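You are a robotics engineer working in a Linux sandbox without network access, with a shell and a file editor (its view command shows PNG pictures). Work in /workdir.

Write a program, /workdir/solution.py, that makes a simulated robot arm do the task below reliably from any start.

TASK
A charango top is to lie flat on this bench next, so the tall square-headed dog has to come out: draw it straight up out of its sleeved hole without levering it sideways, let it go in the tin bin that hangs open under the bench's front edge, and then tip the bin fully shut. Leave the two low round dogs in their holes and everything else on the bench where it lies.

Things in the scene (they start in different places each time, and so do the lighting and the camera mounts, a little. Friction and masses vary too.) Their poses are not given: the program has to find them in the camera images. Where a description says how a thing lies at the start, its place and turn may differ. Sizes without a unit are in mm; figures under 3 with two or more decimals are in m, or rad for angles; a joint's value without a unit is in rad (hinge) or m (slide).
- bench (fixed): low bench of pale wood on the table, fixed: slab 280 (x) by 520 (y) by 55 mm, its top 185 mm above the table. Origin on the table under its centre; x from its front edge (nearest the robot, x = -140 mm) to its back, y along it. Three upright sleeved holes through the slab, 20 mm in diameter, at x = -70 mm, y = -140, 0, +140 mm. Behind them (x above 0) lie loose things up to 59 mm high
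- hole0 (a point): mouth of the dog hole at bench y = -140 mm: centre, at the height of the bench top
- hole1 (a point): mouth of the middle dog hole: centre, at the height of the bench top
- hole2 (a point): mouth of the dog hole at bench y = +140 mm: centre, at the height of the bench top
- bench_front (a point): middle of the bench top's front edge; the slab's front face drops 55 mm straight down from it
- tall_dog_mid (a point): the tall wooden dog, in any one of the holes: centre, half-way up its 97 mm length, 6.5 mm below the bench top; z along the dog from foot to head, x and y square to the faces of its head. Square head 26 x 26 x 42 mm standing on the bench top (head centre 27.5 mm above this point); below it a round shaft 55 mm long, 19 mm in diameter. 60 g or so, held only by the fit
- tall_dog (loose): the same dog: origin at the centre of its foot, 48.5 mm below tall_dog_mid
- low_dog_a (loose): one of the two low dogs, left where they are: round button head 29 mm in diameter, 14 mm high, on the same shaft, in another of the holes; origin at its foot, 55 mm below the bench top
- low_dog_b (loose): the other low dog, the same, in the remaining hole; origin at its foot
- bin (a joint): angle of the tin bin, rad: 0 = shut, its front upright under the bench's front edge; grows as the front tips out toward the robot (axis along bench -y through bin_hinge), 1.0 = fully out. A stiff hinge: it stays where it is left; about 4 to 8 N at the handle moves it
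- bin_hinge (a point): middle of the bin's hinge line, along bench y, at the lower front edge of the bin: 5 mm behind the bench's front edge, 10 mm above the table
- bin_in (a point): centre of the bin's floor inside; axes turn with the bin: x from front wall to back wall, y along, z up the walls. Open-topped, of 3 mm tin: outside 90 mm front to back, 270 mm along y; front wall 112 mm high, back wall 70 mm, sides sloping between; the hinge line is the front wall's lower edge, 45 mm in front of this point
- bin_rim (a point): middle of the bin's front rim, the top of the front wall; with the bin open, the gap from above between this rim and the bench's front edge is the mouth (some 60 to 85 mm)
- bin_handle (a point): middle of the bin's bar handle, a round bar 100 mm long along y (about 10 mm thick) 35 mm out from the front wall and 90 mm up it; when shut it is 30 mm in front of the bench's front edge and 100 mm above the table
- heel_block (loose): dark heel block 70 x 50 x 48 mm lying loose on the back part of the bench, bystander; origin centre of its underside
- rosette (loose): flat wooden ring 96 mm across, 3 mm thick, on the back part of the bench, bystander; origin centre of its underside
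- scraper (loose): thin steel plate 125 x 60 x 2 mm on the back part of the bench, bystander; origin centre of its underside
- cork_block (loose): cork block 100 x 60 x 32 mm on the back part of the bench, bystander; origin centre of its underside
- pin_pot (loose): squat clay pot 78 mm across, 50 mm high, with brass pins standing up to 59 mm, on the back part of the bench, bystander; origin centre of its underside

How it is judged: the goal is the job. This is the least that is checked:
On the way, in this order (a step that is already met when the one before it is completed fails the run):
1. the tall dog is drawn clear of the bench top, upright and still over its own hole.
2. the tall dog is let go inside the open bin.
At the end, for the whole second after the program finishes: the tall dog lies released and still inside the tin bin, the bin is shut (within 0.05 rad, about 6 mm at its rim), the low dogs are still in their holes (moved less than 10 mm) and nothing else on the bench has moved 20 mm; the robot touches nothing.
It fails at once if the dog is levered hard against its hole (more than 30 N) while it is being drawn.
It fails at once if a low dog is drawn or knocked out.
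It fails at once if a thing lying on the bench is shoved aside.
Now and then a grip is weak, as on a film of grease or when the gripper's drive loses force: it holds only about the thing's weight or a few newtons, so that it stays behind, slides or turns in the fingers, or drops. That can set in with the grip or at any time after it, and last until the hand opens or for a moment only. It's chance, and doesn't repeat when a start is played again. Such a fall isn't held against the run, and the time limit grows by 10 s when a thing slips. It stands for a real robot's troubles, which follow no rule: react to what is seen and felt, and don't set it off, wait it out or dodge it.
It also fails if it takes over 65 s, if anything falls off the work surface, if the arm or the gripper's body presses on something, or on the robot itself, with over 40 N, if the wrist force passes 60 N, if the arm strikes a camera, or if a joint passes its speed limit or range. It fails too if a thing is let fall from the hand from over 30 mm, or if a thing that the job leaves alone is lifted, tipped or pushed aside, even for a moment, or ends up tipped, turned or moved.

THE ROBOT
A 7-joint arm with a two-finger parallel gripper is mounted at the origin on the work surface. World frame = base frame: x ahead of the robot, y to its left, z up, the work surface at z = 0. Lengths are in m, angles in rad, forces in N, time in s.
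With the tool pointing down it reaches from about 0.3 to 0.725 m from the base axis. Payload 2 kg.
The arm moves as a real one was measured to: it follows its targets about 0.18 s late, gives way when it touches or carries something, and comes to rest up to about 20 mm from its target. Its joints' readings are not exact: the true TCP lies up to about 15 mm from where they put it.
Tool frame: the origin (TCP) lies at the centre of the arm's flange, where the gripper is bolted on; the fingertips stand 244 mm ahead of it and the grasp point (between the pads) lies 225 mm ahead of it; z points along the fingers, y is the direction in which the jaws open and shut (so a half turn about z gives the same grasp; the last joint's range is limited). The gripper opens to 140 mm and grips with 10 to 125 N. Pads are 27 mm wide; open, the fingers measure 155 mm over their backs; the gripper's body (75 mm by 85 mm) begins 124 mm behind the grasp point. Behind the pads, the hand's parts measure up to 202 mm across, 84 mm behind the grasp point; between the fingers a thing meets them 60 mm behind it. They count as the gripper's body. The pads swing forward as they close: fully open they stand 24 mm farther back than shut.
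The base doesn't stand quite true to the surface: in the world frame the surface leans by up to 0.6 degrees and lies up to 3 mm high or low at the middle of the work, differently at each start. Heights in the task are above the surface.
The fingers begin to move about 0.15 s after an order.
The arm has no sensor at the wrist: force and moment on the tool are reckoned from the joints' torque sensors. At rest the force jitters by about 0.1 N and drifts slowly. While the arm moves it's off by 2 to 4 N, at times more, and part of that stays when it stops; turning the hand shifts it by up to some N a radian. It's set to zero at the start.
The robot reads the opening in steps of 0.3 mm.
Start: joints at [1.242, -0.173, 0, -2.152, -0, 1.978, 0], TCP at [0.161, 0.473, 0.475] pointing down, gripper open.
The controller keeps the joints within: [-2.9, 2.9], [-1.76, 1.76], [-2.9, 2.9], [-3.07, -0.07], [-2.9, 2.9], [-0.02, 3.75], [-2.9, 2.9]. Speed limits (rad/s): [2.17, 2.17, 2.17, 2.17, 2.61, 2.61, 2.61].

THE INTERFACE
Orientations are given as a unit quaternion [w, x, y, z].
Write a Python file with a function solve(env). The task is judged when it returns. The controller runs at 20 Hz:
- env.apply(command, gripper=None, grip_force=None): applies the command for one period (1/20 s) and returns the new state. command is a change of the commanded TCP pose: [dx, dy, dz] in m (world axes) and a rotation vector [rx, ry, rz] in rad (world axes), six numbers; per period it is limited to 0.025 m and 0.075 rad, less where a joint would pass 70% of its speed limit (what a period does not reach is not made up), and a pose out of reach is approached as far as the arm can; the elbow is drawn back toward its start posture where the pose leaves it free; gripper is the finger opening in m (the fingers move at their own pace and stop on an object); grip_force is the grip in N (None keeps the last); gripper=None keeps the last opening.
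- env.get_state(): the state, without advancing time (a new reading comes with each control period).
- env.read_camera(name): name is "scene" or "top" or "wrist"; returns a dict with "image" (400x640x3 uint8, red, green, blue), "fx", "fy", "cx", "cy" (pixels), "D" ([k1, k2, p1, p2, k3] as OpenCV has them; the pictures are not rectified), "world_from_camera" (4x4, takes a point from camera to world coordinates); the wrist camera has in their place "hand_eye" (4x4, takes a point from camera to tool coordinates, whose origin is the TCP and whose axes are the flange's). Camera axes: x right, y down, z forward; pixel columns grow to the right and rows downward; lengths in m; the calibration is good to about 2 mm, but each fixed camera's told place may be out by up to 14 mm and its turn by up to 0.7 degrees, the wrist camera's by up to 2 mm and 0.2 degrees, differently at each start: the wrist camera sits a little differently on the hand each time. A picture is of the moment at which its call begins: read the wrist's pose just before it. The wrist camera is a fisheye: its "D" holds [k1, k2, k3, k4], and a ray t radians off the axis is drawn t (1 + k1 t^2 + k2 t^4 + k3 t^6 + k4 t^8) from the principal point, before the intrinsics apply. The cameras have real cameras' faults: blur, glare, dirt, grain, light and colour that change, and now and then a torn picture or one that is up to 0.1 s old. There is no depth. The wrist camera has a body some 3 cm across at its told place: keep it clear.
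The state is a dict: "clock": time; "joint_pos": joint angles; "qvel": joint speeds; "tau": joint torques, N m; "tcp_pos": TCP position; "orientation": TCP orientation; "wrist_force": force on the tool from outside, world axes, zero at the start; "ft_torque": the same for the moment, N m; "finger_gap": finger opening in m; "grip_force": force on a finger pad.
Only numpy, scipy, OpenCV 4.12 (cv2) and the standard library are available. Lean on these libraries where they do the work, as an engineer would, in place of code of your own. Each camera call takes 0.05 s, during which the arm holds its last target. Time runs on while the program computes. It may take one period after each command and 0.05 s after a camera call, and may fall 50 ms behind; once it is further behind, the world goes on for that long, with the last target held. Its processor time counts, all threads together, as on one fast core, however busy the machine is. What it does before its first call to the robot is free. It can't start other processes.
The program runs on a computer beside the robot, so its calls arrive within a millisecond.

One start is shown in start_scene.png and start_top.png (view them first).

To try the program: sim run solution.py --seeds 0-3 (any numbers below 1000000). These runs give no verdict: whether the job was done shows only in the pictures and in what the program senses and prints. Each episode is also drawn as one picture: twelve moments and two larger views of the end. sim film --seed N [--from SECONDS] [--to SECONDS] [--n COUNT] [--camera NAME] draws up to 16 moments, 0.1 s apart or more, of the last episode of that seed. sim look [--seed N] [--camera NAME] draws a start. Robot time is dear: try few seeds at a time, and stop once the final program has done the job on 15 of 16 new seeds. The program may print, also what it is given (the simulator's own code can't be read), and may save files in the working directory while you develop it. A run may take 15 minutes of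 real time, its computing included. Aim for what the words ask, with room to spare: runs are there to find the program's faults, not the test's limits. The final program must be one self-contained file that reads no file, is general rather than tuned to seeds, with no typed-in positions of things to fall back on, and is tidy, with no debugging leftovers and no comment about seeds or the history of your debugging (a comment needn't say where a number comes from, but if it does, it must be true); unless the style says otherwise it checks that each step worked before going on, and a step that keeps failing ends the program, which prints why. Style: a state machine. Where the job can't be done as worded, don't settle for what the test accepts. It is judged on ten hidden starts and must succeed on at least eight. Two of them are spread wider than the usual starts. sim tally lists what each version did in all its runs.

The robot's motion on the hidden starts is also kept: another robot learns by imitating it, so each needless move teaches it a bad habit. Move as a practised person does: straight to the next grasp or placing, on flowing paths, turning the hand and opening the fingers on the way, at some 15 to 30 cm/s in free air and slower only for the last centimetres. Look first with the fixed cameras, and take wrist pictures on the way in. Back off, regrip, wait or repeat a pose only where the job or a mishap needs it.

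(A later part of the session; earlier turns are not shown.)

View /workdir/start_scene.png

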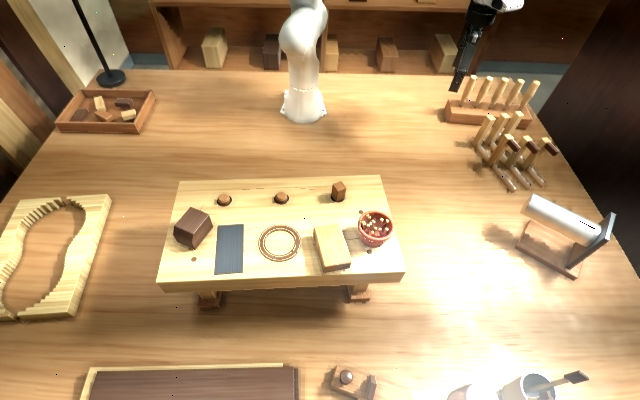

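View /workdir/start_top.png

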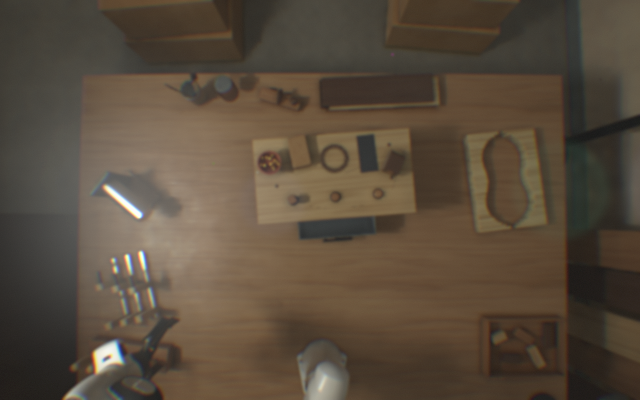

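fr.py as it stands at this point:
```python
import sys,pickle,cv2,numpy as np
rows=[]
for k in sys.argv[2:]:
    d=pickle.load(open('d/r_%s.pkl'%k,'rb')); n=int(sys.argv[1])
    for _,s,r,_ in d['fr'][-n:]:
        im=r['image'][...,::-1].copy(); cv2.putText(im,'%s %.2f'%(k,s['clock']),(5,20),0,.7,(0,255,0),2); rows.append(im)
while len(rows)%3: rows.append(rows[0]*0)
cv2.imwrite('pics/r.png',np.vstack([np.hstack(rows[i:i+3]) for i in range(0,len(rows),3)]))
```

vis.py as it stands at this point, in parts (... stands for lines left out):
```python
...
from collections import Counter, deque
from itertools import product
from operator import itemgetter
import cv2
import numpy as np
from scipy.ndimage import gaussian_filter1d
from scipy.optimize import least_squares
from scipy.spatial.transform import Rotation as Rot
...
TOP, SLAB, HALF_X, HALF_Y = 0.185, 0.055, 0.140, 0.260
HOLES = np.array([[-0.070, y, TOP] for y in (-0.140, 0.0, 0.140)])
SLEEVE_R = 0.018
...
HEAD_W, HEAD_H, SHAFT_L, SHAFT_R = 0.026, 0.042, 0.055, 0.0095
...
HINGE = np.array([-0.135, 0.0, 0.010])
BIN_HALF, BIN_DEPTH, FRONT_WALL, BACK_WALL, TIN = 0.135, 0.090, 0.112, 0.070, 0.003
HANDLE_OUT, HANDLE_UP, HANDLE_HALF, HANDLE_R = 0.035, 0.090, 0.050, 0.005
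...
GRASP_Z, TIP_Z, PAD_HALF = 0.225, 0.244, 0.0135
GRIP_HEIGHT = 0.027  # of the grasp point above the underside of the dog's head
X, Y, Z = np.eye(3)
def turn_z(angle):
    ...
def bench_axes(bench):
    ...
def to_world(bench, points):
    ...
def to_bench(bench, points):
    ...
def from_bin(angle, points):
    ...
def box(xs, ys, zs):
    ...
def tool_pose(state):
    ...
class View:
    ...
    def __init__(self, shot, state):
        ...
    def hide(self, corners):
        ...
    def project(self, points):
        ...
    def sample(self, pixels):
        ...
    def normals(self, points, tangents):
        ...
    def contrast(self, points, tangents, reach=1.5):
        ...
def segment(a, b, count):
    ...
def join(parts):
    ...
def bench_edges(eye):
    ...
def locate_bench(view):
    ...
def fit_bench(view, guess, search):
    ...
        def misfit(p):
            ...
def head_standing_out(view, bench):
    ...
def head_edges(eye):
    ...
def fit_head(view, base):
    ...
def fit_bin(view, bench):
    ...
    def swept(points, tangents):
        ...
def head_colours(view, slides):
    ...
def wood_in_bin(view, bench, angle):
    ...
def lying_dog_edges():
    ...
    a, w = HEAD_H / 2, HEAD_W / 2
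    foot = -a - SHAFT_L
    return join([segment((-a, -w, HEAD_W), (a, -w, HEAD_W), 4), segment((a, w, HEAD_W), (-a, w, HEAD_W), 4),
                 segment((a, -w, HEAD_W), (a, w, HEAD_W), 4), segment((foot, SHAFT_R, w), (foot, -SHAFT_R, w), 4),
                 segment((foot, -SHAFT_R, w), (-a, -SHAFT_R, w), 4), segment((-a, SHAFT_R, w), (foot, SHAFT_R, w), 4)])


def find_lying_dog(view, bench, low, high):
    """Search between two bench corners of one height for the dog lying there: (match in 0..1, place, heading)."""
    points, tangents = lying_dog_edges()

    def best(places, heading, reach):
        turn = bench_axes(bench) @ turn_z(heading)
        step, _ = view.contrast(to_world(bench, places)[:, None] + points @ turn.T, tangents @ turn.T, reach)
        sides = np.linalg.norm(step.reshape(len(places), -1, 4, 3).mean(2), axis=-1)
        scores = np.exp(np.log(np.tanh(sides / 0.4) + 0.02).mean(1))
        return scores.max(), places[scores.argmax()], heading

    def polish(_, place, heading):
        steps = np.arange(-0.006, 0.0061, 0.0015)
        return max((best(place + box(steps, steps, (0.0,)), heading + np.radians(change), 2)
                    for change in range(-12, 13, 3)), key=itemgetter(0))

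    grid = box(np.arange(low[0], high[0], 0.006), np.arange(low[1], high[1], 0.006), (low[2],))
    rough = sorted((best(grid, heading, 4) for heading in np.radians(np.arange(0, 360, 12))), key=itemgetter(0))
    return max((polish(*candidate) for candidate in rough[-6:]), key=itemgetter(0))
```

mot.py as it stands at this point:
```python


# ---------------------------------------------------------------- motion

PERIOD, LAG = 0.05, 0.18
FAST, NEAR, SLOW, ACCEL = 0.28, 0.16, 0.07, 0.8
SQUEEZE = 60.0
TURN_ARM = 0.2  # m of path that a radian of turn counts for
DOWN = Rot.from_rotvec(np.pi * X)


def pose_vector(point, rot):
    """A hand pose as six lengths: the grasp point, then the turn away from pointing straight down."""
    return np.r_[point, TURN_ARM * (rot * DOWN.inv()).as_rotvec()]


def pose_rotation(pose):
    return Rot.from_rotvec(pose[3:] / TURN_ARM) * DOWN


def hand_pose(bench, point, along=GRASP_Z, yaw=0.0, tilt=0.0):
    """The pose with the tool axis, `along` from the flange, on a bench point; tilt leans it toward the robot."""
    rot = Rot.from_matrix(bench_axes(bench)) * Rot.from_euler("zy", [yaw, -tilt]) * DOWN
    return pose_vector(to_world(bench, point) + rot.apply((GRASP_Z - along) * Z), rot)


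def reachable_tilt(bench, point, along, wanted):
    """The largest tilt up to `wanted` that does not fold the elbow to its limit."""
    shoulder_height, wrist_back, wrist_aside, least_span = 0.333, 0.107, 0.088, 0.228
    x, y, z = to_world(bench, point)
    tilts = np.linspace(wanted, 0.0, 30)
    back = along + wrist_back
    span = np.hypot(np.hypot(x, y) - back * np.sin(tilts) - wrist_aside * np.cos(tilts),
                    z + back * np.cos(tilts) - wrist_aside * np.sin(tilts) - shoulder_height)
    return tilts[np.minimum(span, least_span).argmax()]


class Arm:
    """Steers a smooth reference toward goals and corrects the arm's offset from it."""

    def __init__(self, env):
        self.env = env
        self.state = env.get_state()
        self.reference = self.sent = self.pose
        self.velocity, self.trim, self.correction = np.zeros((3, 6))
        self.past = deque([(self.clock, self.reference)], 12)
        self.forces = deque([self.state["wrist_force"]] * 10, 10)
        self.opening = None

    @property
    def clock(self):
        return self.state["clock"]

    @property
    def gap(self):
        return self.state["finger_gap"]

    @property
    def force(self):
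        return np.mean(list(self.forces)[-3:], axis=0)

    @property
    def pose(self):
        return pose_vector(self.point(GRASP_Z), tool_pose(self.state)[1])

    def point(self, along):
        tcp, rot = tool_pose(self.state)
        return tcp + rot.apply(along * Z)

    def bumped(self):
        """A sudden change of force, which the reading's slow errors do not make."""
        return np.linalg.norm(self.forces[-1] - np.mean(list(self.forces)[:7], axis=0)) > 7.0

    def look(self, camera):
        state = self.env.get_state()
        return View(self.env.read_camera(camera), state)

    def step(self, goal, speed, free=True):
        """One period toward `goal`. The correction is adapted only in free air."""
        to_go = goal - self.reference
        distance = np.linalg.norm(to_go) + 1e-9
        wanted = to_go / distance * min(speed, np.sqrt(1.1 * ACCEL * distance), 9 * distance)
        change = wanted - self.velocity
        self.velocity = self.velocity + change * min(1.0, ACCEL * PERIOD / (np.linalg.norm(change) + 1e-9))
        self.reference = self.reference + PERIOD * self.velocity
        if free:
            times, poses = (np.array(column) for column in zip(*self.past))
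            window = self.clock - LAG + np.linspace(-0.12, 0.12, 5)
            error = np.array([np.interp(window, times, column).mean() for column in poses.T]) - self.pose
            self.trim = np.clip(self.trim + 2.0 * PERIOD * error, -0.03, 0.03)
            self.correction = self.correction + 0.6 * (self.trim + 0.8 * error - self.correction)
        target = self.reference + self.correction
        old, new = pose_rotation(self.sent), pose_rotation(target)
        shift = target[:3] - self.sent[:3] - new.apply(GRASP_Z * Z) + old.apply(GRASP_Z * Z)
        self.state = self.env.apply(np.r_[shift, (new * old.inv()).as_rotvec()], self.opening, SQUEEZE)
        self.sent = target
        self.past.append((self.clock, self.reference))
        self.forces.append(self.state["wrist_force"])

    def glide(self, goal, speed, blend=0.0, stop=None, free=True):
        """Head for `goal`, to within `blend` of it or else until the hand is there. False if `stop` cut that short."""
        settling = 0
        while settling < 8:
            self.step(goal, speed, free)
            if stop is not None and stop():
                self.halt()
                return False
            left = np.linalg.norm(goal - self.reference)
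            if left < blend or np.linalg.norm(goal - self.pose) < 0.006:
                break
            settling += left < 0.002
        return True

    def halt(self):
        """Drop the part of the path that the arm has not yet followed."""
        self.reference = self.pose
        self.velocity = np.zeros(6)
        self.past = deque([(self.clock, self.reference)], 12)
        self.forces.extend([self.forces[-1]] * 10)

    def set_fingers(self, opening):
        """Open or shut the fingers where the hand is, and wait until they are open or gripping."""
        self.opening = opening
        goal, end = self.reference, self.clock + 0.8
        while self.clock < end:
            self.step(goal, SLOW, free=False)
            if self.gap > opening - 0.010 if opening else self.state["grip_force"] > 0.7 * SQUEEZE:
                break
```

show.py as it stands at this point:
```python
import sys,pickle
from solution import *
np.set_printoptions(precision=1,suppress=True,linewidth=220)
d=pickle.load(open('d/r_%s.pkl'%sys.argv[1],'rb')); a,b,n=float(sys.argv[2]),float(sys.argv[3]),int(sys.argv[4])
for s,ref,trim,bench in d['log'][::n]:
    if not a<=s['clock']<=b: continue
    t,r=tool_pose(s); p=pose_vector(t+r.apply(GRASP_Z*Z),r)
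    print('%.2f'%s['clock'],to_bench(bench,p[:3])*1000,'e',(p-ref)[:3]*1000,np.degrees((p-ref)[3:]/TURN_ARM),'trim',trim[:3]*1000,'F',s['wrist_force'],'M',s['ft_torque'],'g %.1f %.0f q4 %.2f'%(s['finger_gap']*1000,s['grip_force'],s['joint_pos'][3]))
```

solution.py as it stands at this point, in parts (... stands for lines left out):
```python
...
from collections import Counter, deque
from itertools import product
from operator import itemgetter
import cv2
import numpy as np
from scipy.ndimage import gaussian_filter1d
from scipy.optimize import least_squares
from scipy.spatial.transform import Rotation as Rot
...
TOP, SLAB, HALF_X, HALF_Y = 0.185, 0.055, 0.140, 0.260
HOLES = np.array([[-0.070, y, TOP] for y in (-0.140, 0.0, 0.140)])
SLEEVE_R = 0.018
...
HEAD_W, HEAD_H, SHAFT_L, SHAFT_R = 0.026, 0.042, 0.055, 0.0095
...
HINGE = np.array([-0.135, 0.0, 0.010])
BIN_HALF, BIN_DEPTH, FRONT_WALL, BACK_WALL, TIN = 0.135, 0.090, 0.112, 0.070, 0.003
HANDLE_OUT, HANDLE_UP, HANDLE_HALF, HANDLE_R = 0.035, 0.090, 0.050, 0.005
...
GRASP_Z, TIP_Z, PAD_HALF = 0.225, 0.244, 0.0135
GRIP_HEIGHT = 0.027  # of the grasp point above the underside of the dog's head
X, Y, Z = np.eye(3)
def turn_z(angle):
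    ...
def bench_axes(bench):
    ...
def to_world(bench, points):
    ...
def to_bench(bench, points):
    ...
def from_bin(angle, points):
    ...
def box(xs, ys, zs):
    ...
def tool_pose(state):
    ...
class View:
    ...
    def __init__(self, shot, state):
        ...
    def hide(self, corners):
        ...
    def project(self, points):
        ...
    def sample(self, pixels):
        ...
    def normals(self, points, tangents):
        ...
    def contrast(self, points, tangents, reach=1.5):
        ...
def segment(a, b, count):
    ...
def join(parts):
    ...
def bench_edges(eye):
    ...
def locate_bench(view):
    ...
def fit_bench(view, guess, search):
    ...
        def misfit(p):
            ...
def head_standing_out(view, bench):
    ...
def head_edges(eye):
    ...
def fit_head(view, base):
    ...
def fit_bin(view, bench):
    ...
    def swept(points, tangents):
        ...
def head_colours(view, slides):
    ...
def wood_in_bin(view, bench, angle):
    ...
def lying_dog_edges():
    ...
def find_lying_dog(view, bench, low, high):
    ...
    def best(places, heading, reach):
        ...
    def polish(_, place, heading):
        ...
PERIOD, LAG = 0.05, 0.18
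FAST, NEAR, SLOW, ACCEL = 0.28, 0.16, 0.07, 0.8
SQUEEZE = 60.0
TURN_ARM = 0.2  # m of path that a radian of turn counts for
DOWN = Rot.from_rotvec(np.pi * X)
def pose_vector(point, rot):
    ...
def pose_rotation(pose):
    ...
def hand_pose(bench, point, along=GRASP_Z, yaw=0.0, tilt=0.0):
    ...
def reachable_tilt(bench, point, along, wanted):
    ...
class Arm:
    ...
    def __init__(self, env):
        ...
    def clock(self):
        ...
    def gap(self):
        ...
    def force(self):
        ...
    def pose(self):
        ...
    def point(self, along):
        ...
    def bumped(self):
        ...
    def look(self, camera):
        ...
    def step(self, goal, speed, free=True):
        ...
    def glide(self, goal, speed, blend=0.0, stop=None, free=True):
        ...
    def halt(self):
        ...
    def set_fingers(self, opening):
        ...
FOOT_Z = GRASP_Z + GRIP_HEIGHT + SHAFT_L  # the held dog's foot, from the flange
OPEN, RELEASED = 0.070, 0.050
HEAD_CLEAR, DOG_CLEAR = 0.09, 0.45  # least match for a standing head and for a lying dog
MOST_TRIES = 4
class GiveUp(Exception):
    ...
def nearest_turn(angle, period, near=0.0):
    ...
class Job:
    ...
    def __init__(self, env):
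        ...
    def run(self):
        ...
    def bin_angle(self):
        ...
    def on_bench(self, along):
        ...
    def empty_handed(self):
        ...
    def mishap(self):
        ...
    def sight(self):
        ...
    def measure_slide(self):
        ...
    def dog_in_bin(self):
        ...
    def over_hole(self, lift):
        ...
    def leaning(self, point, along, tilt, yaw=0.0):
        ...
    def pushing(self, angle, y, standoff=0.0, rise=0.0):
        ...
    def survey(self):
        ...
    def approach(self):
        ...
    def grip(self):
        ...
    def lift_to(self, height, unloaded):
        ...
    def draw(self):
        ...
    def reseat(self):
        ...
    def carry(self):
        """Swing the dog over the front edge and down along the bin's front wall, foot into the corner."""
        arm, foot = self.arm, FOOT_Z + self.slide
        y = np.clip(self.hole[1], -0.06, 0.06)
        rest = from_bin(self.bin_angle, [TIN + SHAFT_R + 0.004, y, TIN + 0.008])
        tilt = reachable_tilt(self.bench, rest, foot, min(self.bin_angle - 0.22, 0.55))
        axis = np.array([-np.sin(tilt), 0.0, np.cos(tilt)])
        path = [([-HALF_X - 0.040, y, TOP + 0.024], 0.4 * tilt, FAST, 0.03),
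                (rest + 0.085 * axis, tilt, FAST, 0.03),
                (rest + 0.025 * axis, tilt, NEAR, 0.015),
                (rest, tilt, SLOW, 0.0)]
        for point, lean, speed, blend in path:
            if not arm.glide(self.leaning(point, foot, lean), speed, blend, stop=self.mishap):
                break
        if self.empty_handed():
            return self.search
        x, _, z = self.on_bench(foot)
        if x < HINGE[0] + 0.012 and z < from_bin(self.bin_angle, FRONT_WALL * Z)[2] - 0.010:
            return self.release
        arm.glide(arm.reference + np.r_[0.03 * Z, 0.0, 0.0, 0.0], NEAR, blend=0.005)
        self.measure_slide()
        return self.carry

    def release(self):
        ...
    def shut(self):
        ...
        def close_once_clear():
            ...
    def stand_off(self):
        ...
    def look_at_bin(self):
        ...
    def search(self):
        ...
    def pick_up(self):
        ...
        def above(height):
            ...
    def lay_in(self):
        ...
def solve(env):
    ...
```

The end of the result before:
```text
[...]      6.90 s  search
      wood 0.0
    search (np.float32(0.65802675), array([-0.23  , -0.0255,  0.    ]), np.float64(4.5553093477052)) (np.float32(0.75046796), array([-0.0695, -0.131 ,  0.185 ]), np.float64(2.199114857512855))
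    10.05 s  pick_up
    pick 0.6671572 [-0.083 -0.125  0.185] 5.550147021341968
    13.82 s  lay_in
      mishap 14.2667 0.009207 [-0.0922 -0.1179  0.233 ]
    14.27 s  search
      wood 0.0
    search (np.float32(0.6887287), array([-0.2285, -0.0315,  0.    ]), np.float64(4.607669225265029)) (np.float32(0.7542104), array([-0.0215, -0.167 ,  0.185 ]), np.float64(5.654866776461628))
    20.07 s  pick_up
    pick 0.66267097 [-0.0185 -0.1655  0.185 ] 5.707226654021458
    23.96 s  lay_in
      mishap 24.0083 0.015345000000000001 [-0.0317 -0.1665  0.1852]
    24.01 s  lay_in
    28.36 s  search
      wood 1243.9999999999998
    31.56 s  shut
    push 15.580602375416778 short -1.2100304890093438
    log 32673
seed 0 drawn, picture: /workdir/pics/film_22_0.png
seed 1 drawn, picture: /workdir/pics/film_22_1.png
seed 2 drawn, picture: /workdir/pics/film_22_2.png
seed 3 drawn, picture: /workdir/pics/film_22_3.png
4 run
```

```bash
cd /workdir; python3 fr.py 9 32673; cp pics/r.png pics/r2.png; python3 fr.py 6 17485; python3 show.py 32673 11 15 3 | cut -c1-170; python3 show.py 32673 22.5 29 3 | cut -c1-170
```

View /workdir/pics/r2.png

View /workdir/pics/r.png

```text
11.12 [-37.4 -24.8 328.9] e [11.2 23.3  0.1] [-0.7  0.1  9.8] trim [ 8.8  3.4 30. ] F [ 0.3 -2.3 -1.4] M [-0.1  0.1 -0.1] g 70.0 0 q4 -1.16
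11.27 [-50.8 -51.4 320.8] e [ 5.1 26.   0.8] [-0.8  0.3  9.7] trim [ 8.6  7.  30. ] F [-0.5 -2.8 -2.5] M [-0.1  0.2 -0.1] g 70.0 0 q4 -1.25
11.42 [-59.9 -74.4 310.5] e [ 2.1 27.9 -2.1] [-1.   0.4  8.6] trim [ 9.8  9.1 30. ] F [-0.6 -1.3 -2. ] M [ 0.1  0.2 -0.1] g 70.0 0 q4 -1.31
11.57 [ -66.2 -101.5  300.6] e [ 0.3 18.3 -4.9] [-1.2  0.4  6.5] trim [11.3 10.1 30. ] F [-1.9 -0.8 -2.4] M [ 0.1  0.3 -0.1] g 70.0 0 q4 -1.35
11.72 [ -71.  -124.8  293.1] e [-2.1  3.8 -3.3] [-1.   0.4  3.6] trim [12.8 12.1 30. ] F [-1.3 -3.  -2.4] M [-0.1  0.2 -0.1] g 70.0 0 q4 -1.37
11.87 [ -73.4 -134.9  285.9] e [-3.8 -4.4 -8.6] [-0.7  0.3  1.1] trim [14.3 15.  30. ] F [ 0.4 -2.9 -2.4] M [-0.1  0.1 -0. ] g 70.0 0 q4 -1.39
12.02 [ -73.4 -132.8  281.6] e [ -3.8  -2.  -12.5] [-0.6  0.4  0.1] trim [15.7 17.2 30. ] F [-1.7 -2.2 -1.8] M [ 0.   0.3 -0.1] g 70.0 0 q4 -1.41
12.17 [ -72.1 -128.9  281. ] e [ -2.6   2.  -13. ] [-0.4  0.3 -0. ] trim [16.8 17.4 30. ] F [ 0.1 -1.5 -2.4] M [ 0.1  0.2 -0. ] g 70.0 0 q4 -1.41
12.37 [ -71.9 -131.1  281.5] e [ 0.  -1.2 -3.6] [-0.2  0.2 -2.4] trim [17.5 17.  30. ] F [-1.5 -3.  -1. ] M [-0.1  0.2 -0.1] g 70.0 0 q4 -1.41
12.52 [ -71.6 -131.8  275.7] e [ 5.2 -3.9  8.7] [ 0.1 -0.  -6.1] trim [17.9 17.4 30. ] F [-0.9 -1.9 -0.5] M [-0.   0.2 -0.1] g 49.9 0 q4 -1.43
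12.67 [ -72.1 -127.   258.7] e [ 8.9 -1.   7.3] [ 0.5 -0.  -6. ] trim [17.5 17.7 30. ] F [-0.1 -2.5 -1.5] M [-0.1  0.2 -0.1] g 49.9 0 q4 -1.49
12.82 [ -75.8 -121.4  239. ] e [ 6.   4.2 -1.6] [ 0.8  0.3 -2.7] trim [16.3 16.9 30. ] F [-0.7 -1.  -2.9] M [ 0.1  0.2 -0. ] g 49.9 0 q4 -1.55
12.97 [ -80.6 -121.3  227.2] e [ 1.6  4.  -2.9] [ 0.7  0.3 -1.4] trim [15.4 15.3 30. ] F [ 0.6 -2.7 -3.1] M [-0.   0.2 -0. ] g 49.9 0 q4 -1.59
13.12 [ -83.1 -123.9  220.8] e [-0.5  1.3  1. ] [ 0.5  0.  -1. ] trim [15.3 14.3 30. ] F [-0.7 -3.6 -0.4] M [-0.2  0.2 -0.1] g 49.9 0 q4 -1.62
13.27 [ -83.9 -123.5  211.8] e [-1.   1.5  1.2] [ 0.5 -0.1 -0.8] trim [15.6 14.  30. ] F [-1.8 -2.2 -2. ] M [-0.   0.3 -0.1] g 49.9 0 q4 -1.64
13.42 [ -86.  -121.1  201.8] e [-3.1  3.8 -8.8] [ 0.5  0.  -0.5] trim [15.6 14.  30. ] F [-0.8 -2.6 -1.9] M [-0.1  0.2 -0.1] g 49.9 0 q4 -1.67
13.57 [ -86.5 -123.   203.1] e [-3.6  2.  -7.5] [ 0.1 -0.1 -0.2] trim [15.6 14.  30. ] F [ 0.5 -1.  -1.3] M [ 0.2  0.1 -0. ] g 19.3 48 q4 -1.67
13.72 [ -86.3 -122.5  203. ] e [ -3.3   2.5 -19.6] [ 0.1 -0.2 -0.2] trim [16.6 13.2 30. ] F [-0.2 -1.5  1.2] M [ 0.1  0.3 -0. ] g 19.0 49 q4 -1.67
13.87 [ -85.7 -123.1  204.2] e [ -1.6   1.  -40. ] [ 0.1 -0.1  0.1] trim [17.6 12.5 30. ] F [-1.1 -1.4 -4. ] M [ 0.1  0.7 -0. ] g 19.0 49 q4 -1.67
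14.02 [ -85.7 -123.3  215.8] e [  7.3  -7.  -42. ] [-0.6  0.8  3. ] trim [18.3 12.1 30. ] F [-0.3 -1.8 -2.6] M [-0.   0.5 -0. ] g 19.0 49 q4 -1.64
14.17 [ -86.9 -122.4  238.5] e [ 23.2 -21.2 -24. ] [-1.9  1.4  7.4] trim [18.2 12.5 30. ] F [-0.2 -2.9 -2.6] M [-0.3  0.5 -0.1] g 19.0 49 q4 -1.64
14.32 [ -98.3 -113.4  256. ] e [-5.7  2.5  3.8] [ 0.4 -0.4 -2.4] trim [17.  13.7 30. ] F [ 0.3 -3.4  0.2] M [-0.2  0.2 -0.1] g 0.3 0 q4 -1.70
14.47 [-115.8  -99.3  256.3] e [-24.6  -0.9   2. ] [ 1.1 -1.1 -6.1] trim [20.6 10.9 28.5] F [-3.2 -0.6 -0.1] M [ 0.1  0.6 -0.1] g 10.0 0 q4 -1.81
14.62 [-115.2  -90.5  246.7] e [-25.8 -15.1 -10.4] [ 1.1 -0.6 -5.4] trim [28.   6.6 28.3] F [-1.7 -4.7 -3.2] M [-0.2  0.5 -0.1] g 47.4 0 q4 -1.81
14.77 [-98.9 -74.9 241.6] e [-11.4 -22.3 -18.1] [ 1.3 -0.8 -4.3] trim [30.  4. 30.] F [-0.1 -3.4 -3.7] M [-0.2  0.3 -0.1] g 70.0 0 q4 -1.77
14.92 [-87.5 -49.1 247. ] e [ -2.  -19.3 -15.3] [ 1.6 -1.  -3.5] trim [30.   2.2 30. ] F [ 0.2 -2.8 -2.3] M [-0.1  0.3 -0.1] g 70.0 0 q4 -1.73
22.56 [ -26.7 -167.2  268.8] e [-7.9 -1.7 19.4] [-0.1 -0.5 -2.6] trim [30.  -7.6 30. ] F [-0.3 -0.9 -0.6] M [ 0.   0.2 -0. ] g 49.9 0 q4 -1.13
22.71 [ -26.  -164.1  244.6] e [-7.3  1.4  5.6] [ 0.1 -0.  -1.9] trim [30.  -7.6 30. ] F [ 0.6 -1.9 -2.2] M [-0.   0.1 -0. ] g 49.9 0 q4 -1.18
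22.86 [ -26.6 -162.4  229.4] e [-8.   3.1  0.9] [ 0.3  0.3 -1. ] trim [30.  -8.2 30. ] F [ 1.  -1.9 -2.5] M [-0.   0.1 -0. ] g 49.9 0 q4 -1.22
23.01 [ -24.4 -163.6  223.4] e [-5.9  1.8  5.5] [ 0.4 -0.1 -0.7] trim [30.  -9.1 30. ] F [ 0.4 -2.7 -1.4] M [-0.1  0.2 -0.1] g 49.9 0 q4 -1.23
23.16 [ -23.7 -164.7  215.1] e [-5.2  0.7  5.1] [ 0.5 -0.3 -0.7] trim [30.  -9.5 30. ] F [ 0.2 -1.7 -1.9] M [-0.   0.2 -0. ] g 49.9 0 q4 -1.25
23.31 [ -26.1 -163.9  203.7] e [-7.6  1.5 -4.7] [ 0.4  0.1 -0.6] trim [30.  -9.8 30. ] F [ 0.9 -3.  -2. ] M [-0.1  0.1 -0.1] g 49.9 0 q4 -1.28
23.46 [ -26.  -162.9  202.1] e [0.6 0.9 0.6] [-0.  -0.1  0.1] trim [30.  -9.9 30. ] F [ 0.4 -1.8 -1.2] M [ 0.   0.2 -0.1] g 49.9 0 q4 -1.29
23.61 [ -30.1 -168.2  202.6] e [-3.4 -4.5  1.1] [-0.7 -0.3  0.1] trim [30.  -9.9 30. ] F [-0.7 -5.4  2.6] M [-1.2  0.8 -0. ] g 27.6 2 q4 -1.31
23.76 [ -32.3 -170.7  203.1] e [-6.4 -6.9 -4.4] [-0.6 -0.4 -0.2] trim [30.  -8.5 29.7] F [-1.9 -3.4  8.5] M [-0.7  0.6 -0.1] g 15.3 66 q4 -1.32
23.91 [ -32.2 -170.3  203.3] e [ -9.6  -5.8 -25.9] [-0.4 -0.5 -0.4] trim [30.  -6.4 29.7] F [-1.8 -4.5  0.8] M [-0.8  0.4 -0.1] g 15.3 61 q4 -1.33
24.06 [ -31.9 -163.1  206.7] e [0.9 2.3 2.3] [0.1 0.3 0.6] trim [30.  -5.2 30. ] F [-0.7 -2.4 -4.1] M [-0.   0.3 -0.1] g 15.3 61 q4 -1.32
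24.21 [ -31.  -158.8  217.7] e [12.2 -2.3 10.6] [-0.5  0.8  3.9] trim [29.8 -6.9 27.9] F [-0.  -1.2 -0.6] M [ 0.   0.2 -0. ] g 15.3 61 q4 -1.31
24.36 [ -36.3 -160.4  214.7] e [ 28.  -21.9   2.4] [-1.9  1.5  7.7] trim [28.9 -7.9 24.2] F [ 0.9 -2.6 -1.3] M [-0.1  0.1 -0.1] g 15.3 61 q4 -1.37
24.51 [ -50.  -152.6  208.1] e [ 38.7 -35.1 -10.5] [-2.6  2.1  8.9] trim [26.6 -6.1 23.1] F [ 0.  -2.6 -2.1] M [-0.2  0.2 -0.1] g 15.3 61 q4 -1.51
24.66 [ -74.8 -130.9  216.4] e [ 38.  -34.7  -8.4] [-2.7  2.5  9. ] trim [23.6 -2.8 24.2] F [-0.7 -2.5 -2.2] M [-0.1  0.4 -0.1] g 15.3 61 q4 -1.69
24.81 [-105.2 -102.3  235.9] e [ 31.5 -27.5   4.7] [-2.7  2.4  9.2] trim [21.6 -0.6 23.2] F [-0.4 -2.1 -0.7] M [-0.   0.4 -0.1] g 15.3 61 q4 -1.87
24.96 [-136.3  -78.4  245. ] e [ 24.5 -24.9   7.5] [-2.7  2.1  9.1] trim [21.7 -0.3 18.9] F [-1.4 -2.2  0.1] M [-0.   0.6 -0.1] g 15.3 61 q4 -2.05
25.11 [-164.3  -61.7  238.5] e [ 20.1 -29.1  -5.1] [-2.9  2.3  8.6] trim [23.6  0.1 15.5] F [-1.2 -1.1 -2.8] M [ 0.   0.7 -0. ] g 15.3 61 q4 -2.21
25.26 [-186.9  -43.   234.6] e [ 15.9 -26.7 -13.8] [-2.9  2.6  7. ] trim [26.2  1.8 16.2] F [-0.8 -3.7 -4. ] M [-0.1  0.8 -0.1] g 15.3 61 q4 -2.33
25.41 [-204.7  -21.7  245.3] e [  9.4 -16.4  -2.5] [-2.6  2.2  4.9] trim [28.5  3.3 18.2] F [-0.9 -1.1 -1.9] M [ 0.1  0.7 -0. ] g 15.3 61 q4 -2.41
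25.56 [-218.4   -6.8  256.7] e [-2.1 -6.7 21.9] [-2.2  1.7  2.6] trim [30.   3.5 17.5] F [-0.7 -1.5 -0.6] M [ 0.2  0.8 -0. ] g 15.3 61 q4 -2.48
25.71 [-224.9   -3.1  246.4] e [-13.5  -3.5  33.1] [-1.9  1.3  0.4] trim [30.   3.4 14.2] F [-2.2 -1.2  0.8] M [ 0.1  0.9 -0.1] g 15.3 61 q4 -2.57
25.86 [-225.4   -4.7  217.4] e [-19.1  -5.1  26. ] [-2.   1.5 -0.7] trim [30.   4.3 12.3] F [-0.9 -2.8 -1.5] M [-0.   1.  -0.1] g 15.3 61 q4 -2.65
26.01 [-221.5   -2.2  191.5] e [-20.3  -2.6  22.2] [-2.3  2.  -1.2] trim [30.   5.7 13. ] F [-1.9 -1.5 -3. ] M [ 0.1  1.2 -0.1] g 15.3 61 q4 -2.71
26.16 [-213.1    2.4  174.9] e [-16.9   2.1  27. ] [-1.6  2.1 -1.6] trim [30.   5.9 13.9] F [-0.8 -2.3 -1.6] M [ 0.   1.1 -0.1] g 15.3 61 q4 -2.74
26.31 [-207.5    3.4  158. ] e [-14.8   3.2  21.8] [-0.1  1.2 -1.2] trim [30.   5.1 12.9] F [-0.2 -1.2 -2.5] M [ 0.1  1.1 -0. ] g 15.3 61 q4 -2.78
26.46 [-208.2    0.   138.3] e [-18.7  -0.3   8.8] [ 0.   0.6 -0.7] trim [30.   4.4 11.9] F [-1.6 -1.2 -2.6] M [ 0.1  1.3 -0.1] g 15.3 61 q4 -2.81
26.61 [-206.9   -1.4  126.8] e [-20.6  -1.7   4. ] [-0.3  0.5 -0.7] trim [30.   4.7 12.5] F [-0.8 -2.8 -1.7] M [-0.   1.3 -0.1] g 15.3 61 q4 -2.81
26.76 [-203.4    1.2  122.9] e [-20.4   0.9   6.9] [ 0.1  0.3 -0.6] trim [30.   5.  13.6] F [-0.9 -2.4 -2.3] M [ 0.1  1.3 -0.1] g 15.3 61 q4 -2.81
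26.91 [-200.     3.2  120.1] e [-20.3   2.9  10.8] [ 0.5  0.3 -0.3] trim [30.   4.4 13.5] F [-0.8 -2.5 -0.9] M [ 0.   1.2 -0.1] g 15.3 61 q4 -2.80
27.06 [-197.2    1.7  113.6] e [-20.7   1.4  11.1] [ 0.4  0.3 -0.3] trim [30.   3.6 12.5] F [-0.5 -3.5 -1.6] M [-0.   1.2 -0.1] g 15.3 61 q4 -2.80
27.21 [-194.3    0.1  104.2] e [-19.9  -0.2   6. ] [ 0.2  0.4 -0.4] trim [30.   3.4 11.9] F [-0.9 -2.4 -3. ] M [ 0.1  1.3 -0.1] g 15.3 61 q4 -2.79
27.36 [-191.2    1.    96.5] e [-17.1   0.8  -0.9] [ 0.   0.3 -0.2] trim [30.   3.4 12.1] F [-1.  -2.7 -2.4] M [ 0.   1.3 -0.1] g 15.3 61 q4 -2.77
27.51 [-189.     1.8   94.8] e [-15.    1.5  -2.5] [-0.1  0.2 -0. ] trim [30.   3.1 13.1] F [-2.1 -1.6 -2.4] M [ 0.1  1.4 -0.1] g 15.3 61 q4 -2.77
27.66 [-188.    -0.4   95.7] e [-14.   -0.6  -1.6] [-0.   0.1 -0.3] trim [30.   3.1 13.1] F [-1.3 -3.1 -2.5] M [ 0.   1.3 -0.1] g 15.3 61 q4 -2.76
27.81 [-184.9   -1.6   98.5] e [-10.   -1.7  -0.6] [ 0.3 -0.3 -0.3] trim [30.   3.2 13.1] F [-1.6 -3.2 -1.4] M [ 0.   1.1 -0.2] g 37.9 0 q4 -2.76
27.96 [-184.5   -1.3   98.8] e [ -1.1  -1.3 -16.1] [ 0.2 -0.4  0.1] trim [30.   3.7 12.8] F [-2.3 -3.1 -1.9] M [ 0.   1.3 -0.2] g 37.9 0 q4 -2.76
28.11 [-184.9   -0.4  104. ] e [  9.9  -0.2 -32. ] [-0.3 -0.4  0.9] trim [30.   4.1 13.9] F [-0.  -1.5 -3.2] M [ 0.1  1.2 -0. ] g 37.9 0 q4 -2.76
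28.26 [-192.6   -1.1  123.2] e [ 13.5  -0.9 -33.9] [-0.2  0.4  0.4] trim [30.   4.2 16.6] F [ 0.6 -1.8 -3.9] M [ 0.1  1.2 -0. ] g 37.9 0 q4 -2.78
28.41 [-204.9   -1.3  154.8] e [ 10.   -1.1 -23.1] [0.4 0.4 0.2] trim [30.   4.7 18.2] F [-0.5 -2.1 -1.4] M [ 0.   1.1 -0.1] g 37.9 0 q4 -2.80
28.56 [-218.4    1.3  182.7] e [ -3.5   1.7 -19.3] [ 0.8 -0.2  0.4] trim [30.   4.8 16.7] F [-0.9 -2.1 -1.8] M [ 0.1  1.2 -0. ] g 48.0 0 q4 -2.83
28.71 [-226.     2.9  199.7] e [-11.1   3.5 -26.3] [ 0.6 -0.5  0.5] trim [30.   4.2 14.6] F [-2.3 -2.2 -1.6] M [ 0.1  1.3 -0.1] g 70.0 0 q4 -2.83
28.86 [-228.     1.1  213.4] e [-13.9   2.  -34.6] [ 0.4 -0.5 -1.2] trim [30.   3.4 15. ] F [-1.1 -2.9 -3.3] M [ 0.   1.3 -0.1] g 70.0 0 q4 -2.81
```

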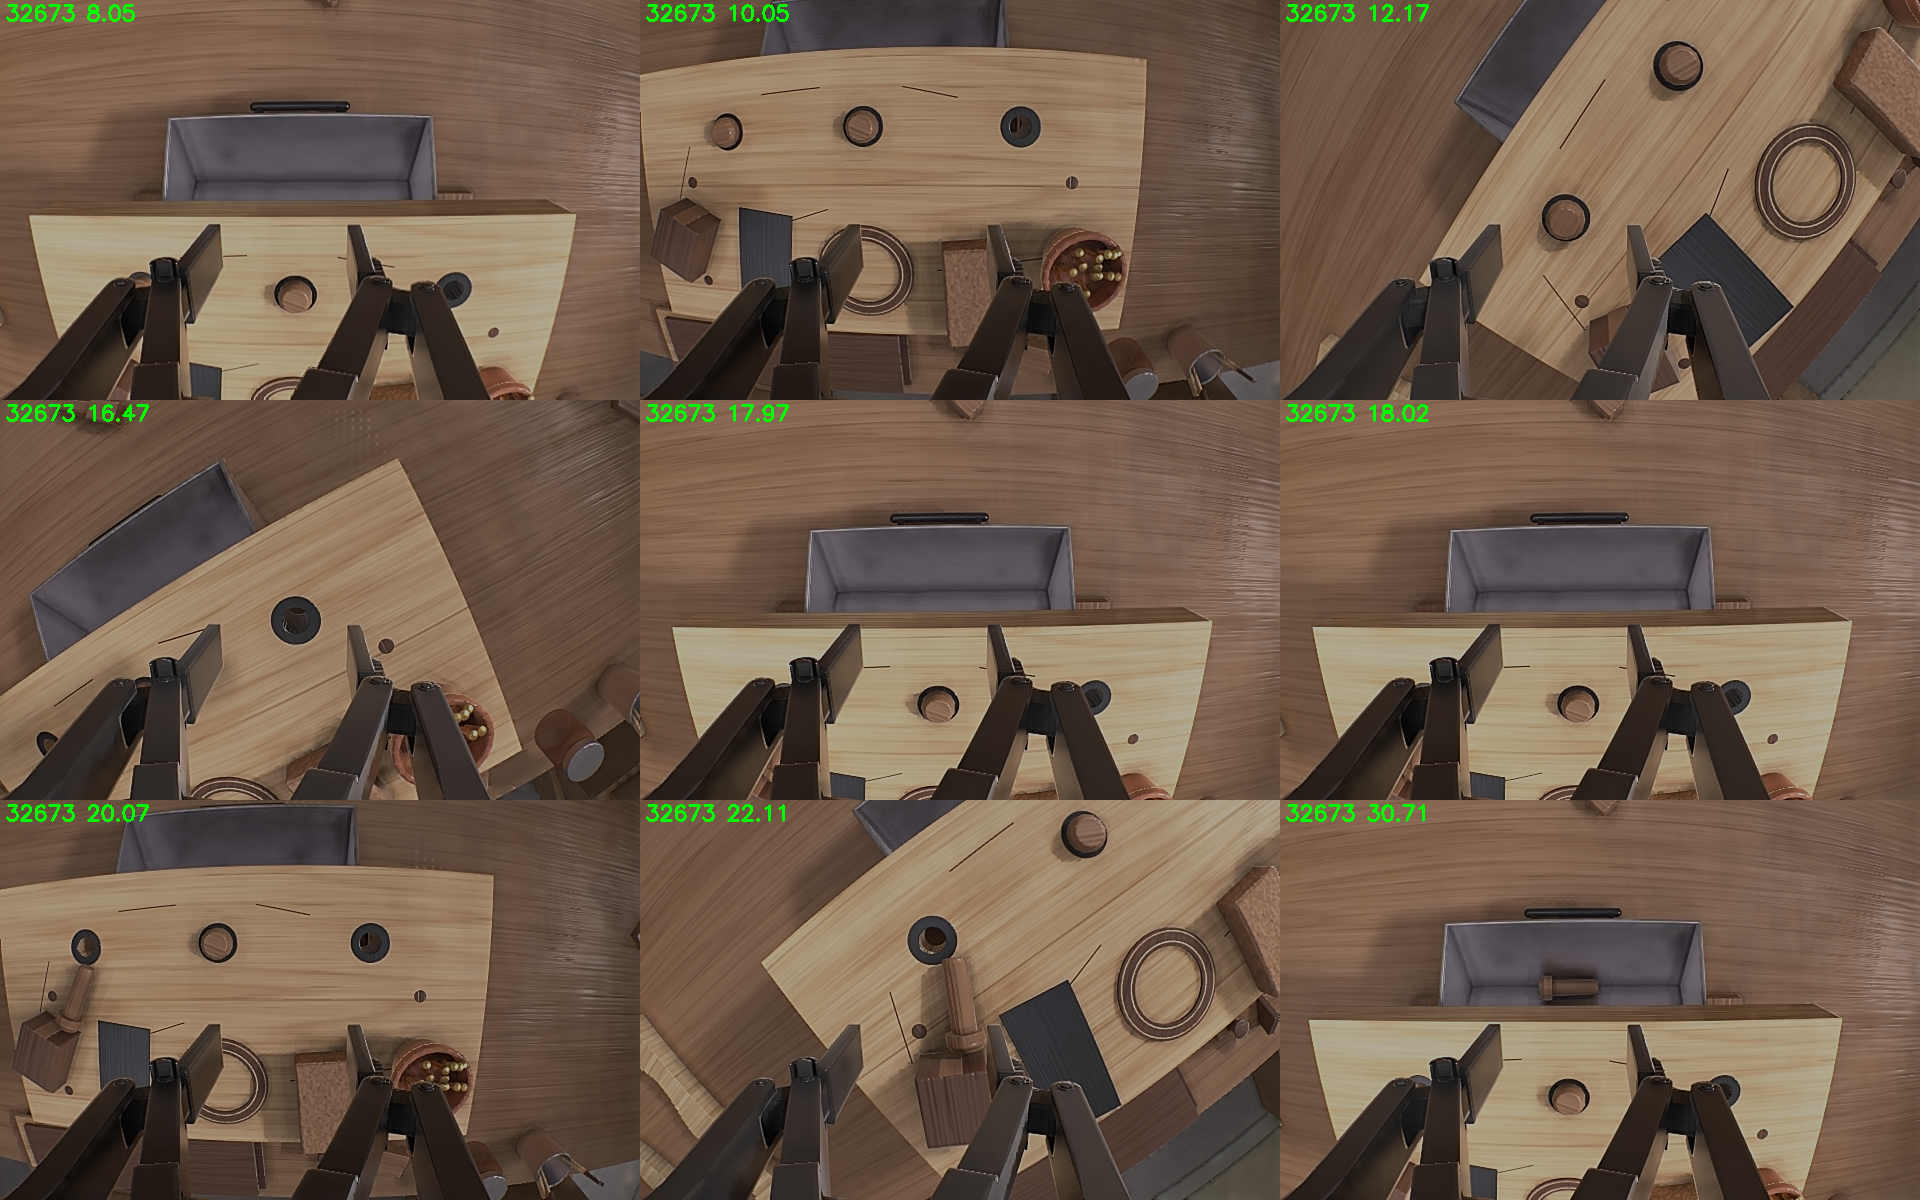

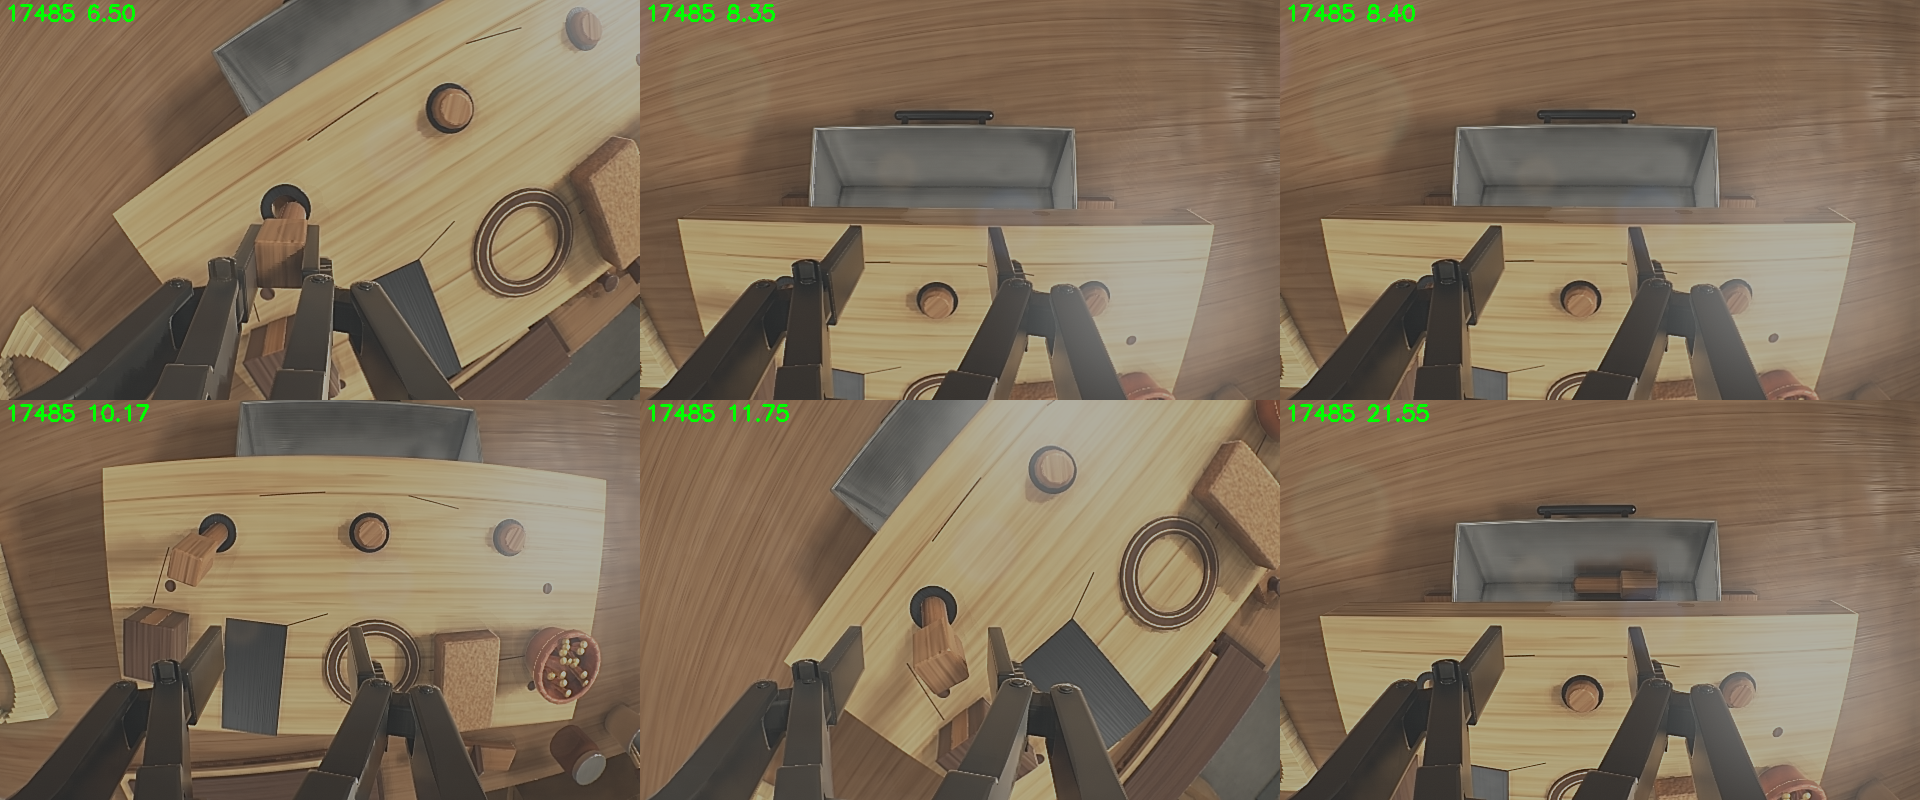

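```bash
cd /workdir; python3 - <<'E'
s=open('vis.py').read()
a=s.index('def find_lying_dog')
s=s[:a]+'''def outline_match(view, origins, axes, edges, body, reach):
    """How well (0..1) the dog fits at each origin: every side must show, and the wood between be of one colour."""
    points, tangents = edges
    step, _ = view.contrast(origins[:, None] + points @ axes.T, tangents @ axes.T, reach)
    sides = np.linalg.norm(step.reshape(len(origins), -1, 4, 3).mean(2), axis=-1)
    colour, _ = view.sample(view.project(origins[:, None] + body @ axes.T))
    return np.exp(np.log(np.tanh(sides / 0.4) + 0.02).mean(1) - 2 * colour.std(1).mean(-1))


def find_lying_dog(view, bench, low, high):
    """Search between two bench corners of one height for the dog lying there: (match, place, heading)."""
    edges = lying_dog_edges()
    body = np.vstack([box((-0.012, 0.012), (-0.006, 0.006), (HEAD_W,)), box((-0.040, -0.052, -0.064), (0.0,), (0.02,))])

    def best(places, heading, reach):
        scores = outline_match(view, to_world(bench, places), bench_axes(bench) @ turn_z(heading), edges, body, reach)
        return scores.max(), places[scores.argmax()], heading

    def polish(_, place, heading):
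        steps = np.arange(-0.006, 0.0061, 0.0015)
        return max((best(place + box(steps, steps, (0.0,)), heading + np.radians(change), 2)
                    for change in range(-12, 13, 3)), key=itemgetter(0))

    grid = box(np.arange(low[0], high[0], 0.006), np.arange(low[1], high[1], 0.006), (low[2],))
    rough = sorted((best(grid, heading, 4) for heading in np.radians(np.arange(0, 360, 12))), key=itemgetter(0))
    return max((polish(*candidate) for candidate in rough[-6:]), key=itemgetter(0))


def find_perched_dog(view, bench, hole):
    """Search for the dog caught by its foot in the mouth of its hole: (match, foot, its rotation on the bench)."""
    steps = (-0.004, 0.0, 0.004)
    feet = hole + box(steps, steps, (-0.004,))
    body = box((-0.008, 0.0, 0.008), (-0.008, 0.0, 0.008), (HEAD_H,))
    leans = np.radians(np.arange(-24, 25, 3))
    found = []
    for lean in box(leans, leans, (0.0,)):
        leant = Rot.from_rotvec(lean).as_matrix()
        axes = bench_axes(bench) @ leant
        bases = to_world(bench, feet) + SHAFT_L * axes[:, 2]
        if view.darkness(bases[4] + body @ axes.T, to_world(bench, hole + BESIDE)) < 0.08:
            continue
        for yaw in np.radians(np.arange(-45, 45, 9)):
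            turned = axes @ turn_z(yaw)
            scores = outline_match(view, bases, turned, head_edges((view.eye - bases[4]) @ turned), body, 2)
            found.append((scores.max(), feet[scores.argmax()], leant @ turn_z(yaw)))
    return max(found, key=itemgetter(0), default=(0.0, hole, np.eye(3)))
'''
s=s.replace("""        if view.darkness(bases[4] + body @ axes.T, to_world(bench, hole + BESIDE)) < 0.08:
            continue
""","").replace(", default=(0.0, hole, np.eye(3)))",")").replace("np.arange(-24, 25, 3)","np.arange(-24, 25, 4)")
open('vis.py','w').write(s)

s=open('mot.py').read()
s=s.replace("""        to_go = goal - self.reference
""","""        bend = min(-self.state["joint_pos"][3] - 0.47, np.pi / 2)
        speed = min(speed, max(FAST * np.sin(bend) ** 2, 0.1))  # a nearly straight elbow has to turn fast
        to_go = goal - self.reference
""").replace("-0.03, 0.03)","-0.06, 0.06)")
open('mot.py','w').write(s)
E
cat > a5.py <<'E'
from vis import *
import pickle,time
np.set_printoptions(precision=3,suppress=True,linewidth=200)
for k,idx in(('17485',(-3,-2)),('32673',(-8,-6,-3,-2))):
    d=pickle.load(open('d/r_%s.pkl'%k,'rb'))
    for i in idx:
        _,s,r,b=d['fr'][i]; v=View(r,s); t=time.time()
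        m,f,R=find_perched_dog(v,b,d['hole']); t1=time.time()
        print(k,s['clock'],'perch',m,f,np.degrees(Rot.from_matrix(R).as_rotvec()),t1-t,'lying',find_lying_dog(v,b,(-.14,-.26,TOP),(0,.26,TOP)),time.time()-t1)
E
python3 a5.py
```

```text
17485 10.1667 perch 0.47176564 [-0.07  -0.14   0.181] [-11.661  -4.934  -8.963] 0.7057311534881592 lying (np.float32(0.43459058), array([-0.075, -0.138,  0.185]), np.float64(0.6283185307179586)) 0.5442502498626709
17485 11.75 perch 0.3785081 [-0.066 -0.144  0.181] [-15.339  -9.24   -8.927] 0.6313762664794922 lying (np.float32(0.37892032), array([-0.047, -0.117,  0.185]), np.float64(3.8222710618675815)) 0.39177799224853516
32673 10.05 perch 0.866599 [-0.07   0.14   0.181] [  8.794  -2.041 -26.945] 0.6321358680725098 lying (np.float32(0.5326212), array([-0.009, -0.116,  0.185]), np.float64(1.4660765716752369)) 0.3632380962371826
32673 16.4667 perch 0.30693573 [-0.066  0.144  0.181] [ -1.301 -18.307 -44.626] 0.6323361396789551 lying (np.float32(0.35951924), array([-0.089,  0.235,  0.185]), np.float64(1.6231562043547265)) 0.44655942916870117
32673 20.0667 perch 0.84606326 [-0.074  0.14   0.181] [ 6.478 -6.381 35.926] 0.6297013759613037 lying (np.float32(0.5728326), array([-0.069, -0.129,  0.185]), np.float64(2.6179938779914944)) 0.3662993907928467
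32673 22.1083 perch 0.04037347 [-0.066  0.136  0.181] [30.733 15.659 34.927] 0.6427059173583984 lying (np.float32(0.49582434), array([-0.005, -0.015,  0.185]), np.float64(2.199114857512855)) 0.469818115234375
```

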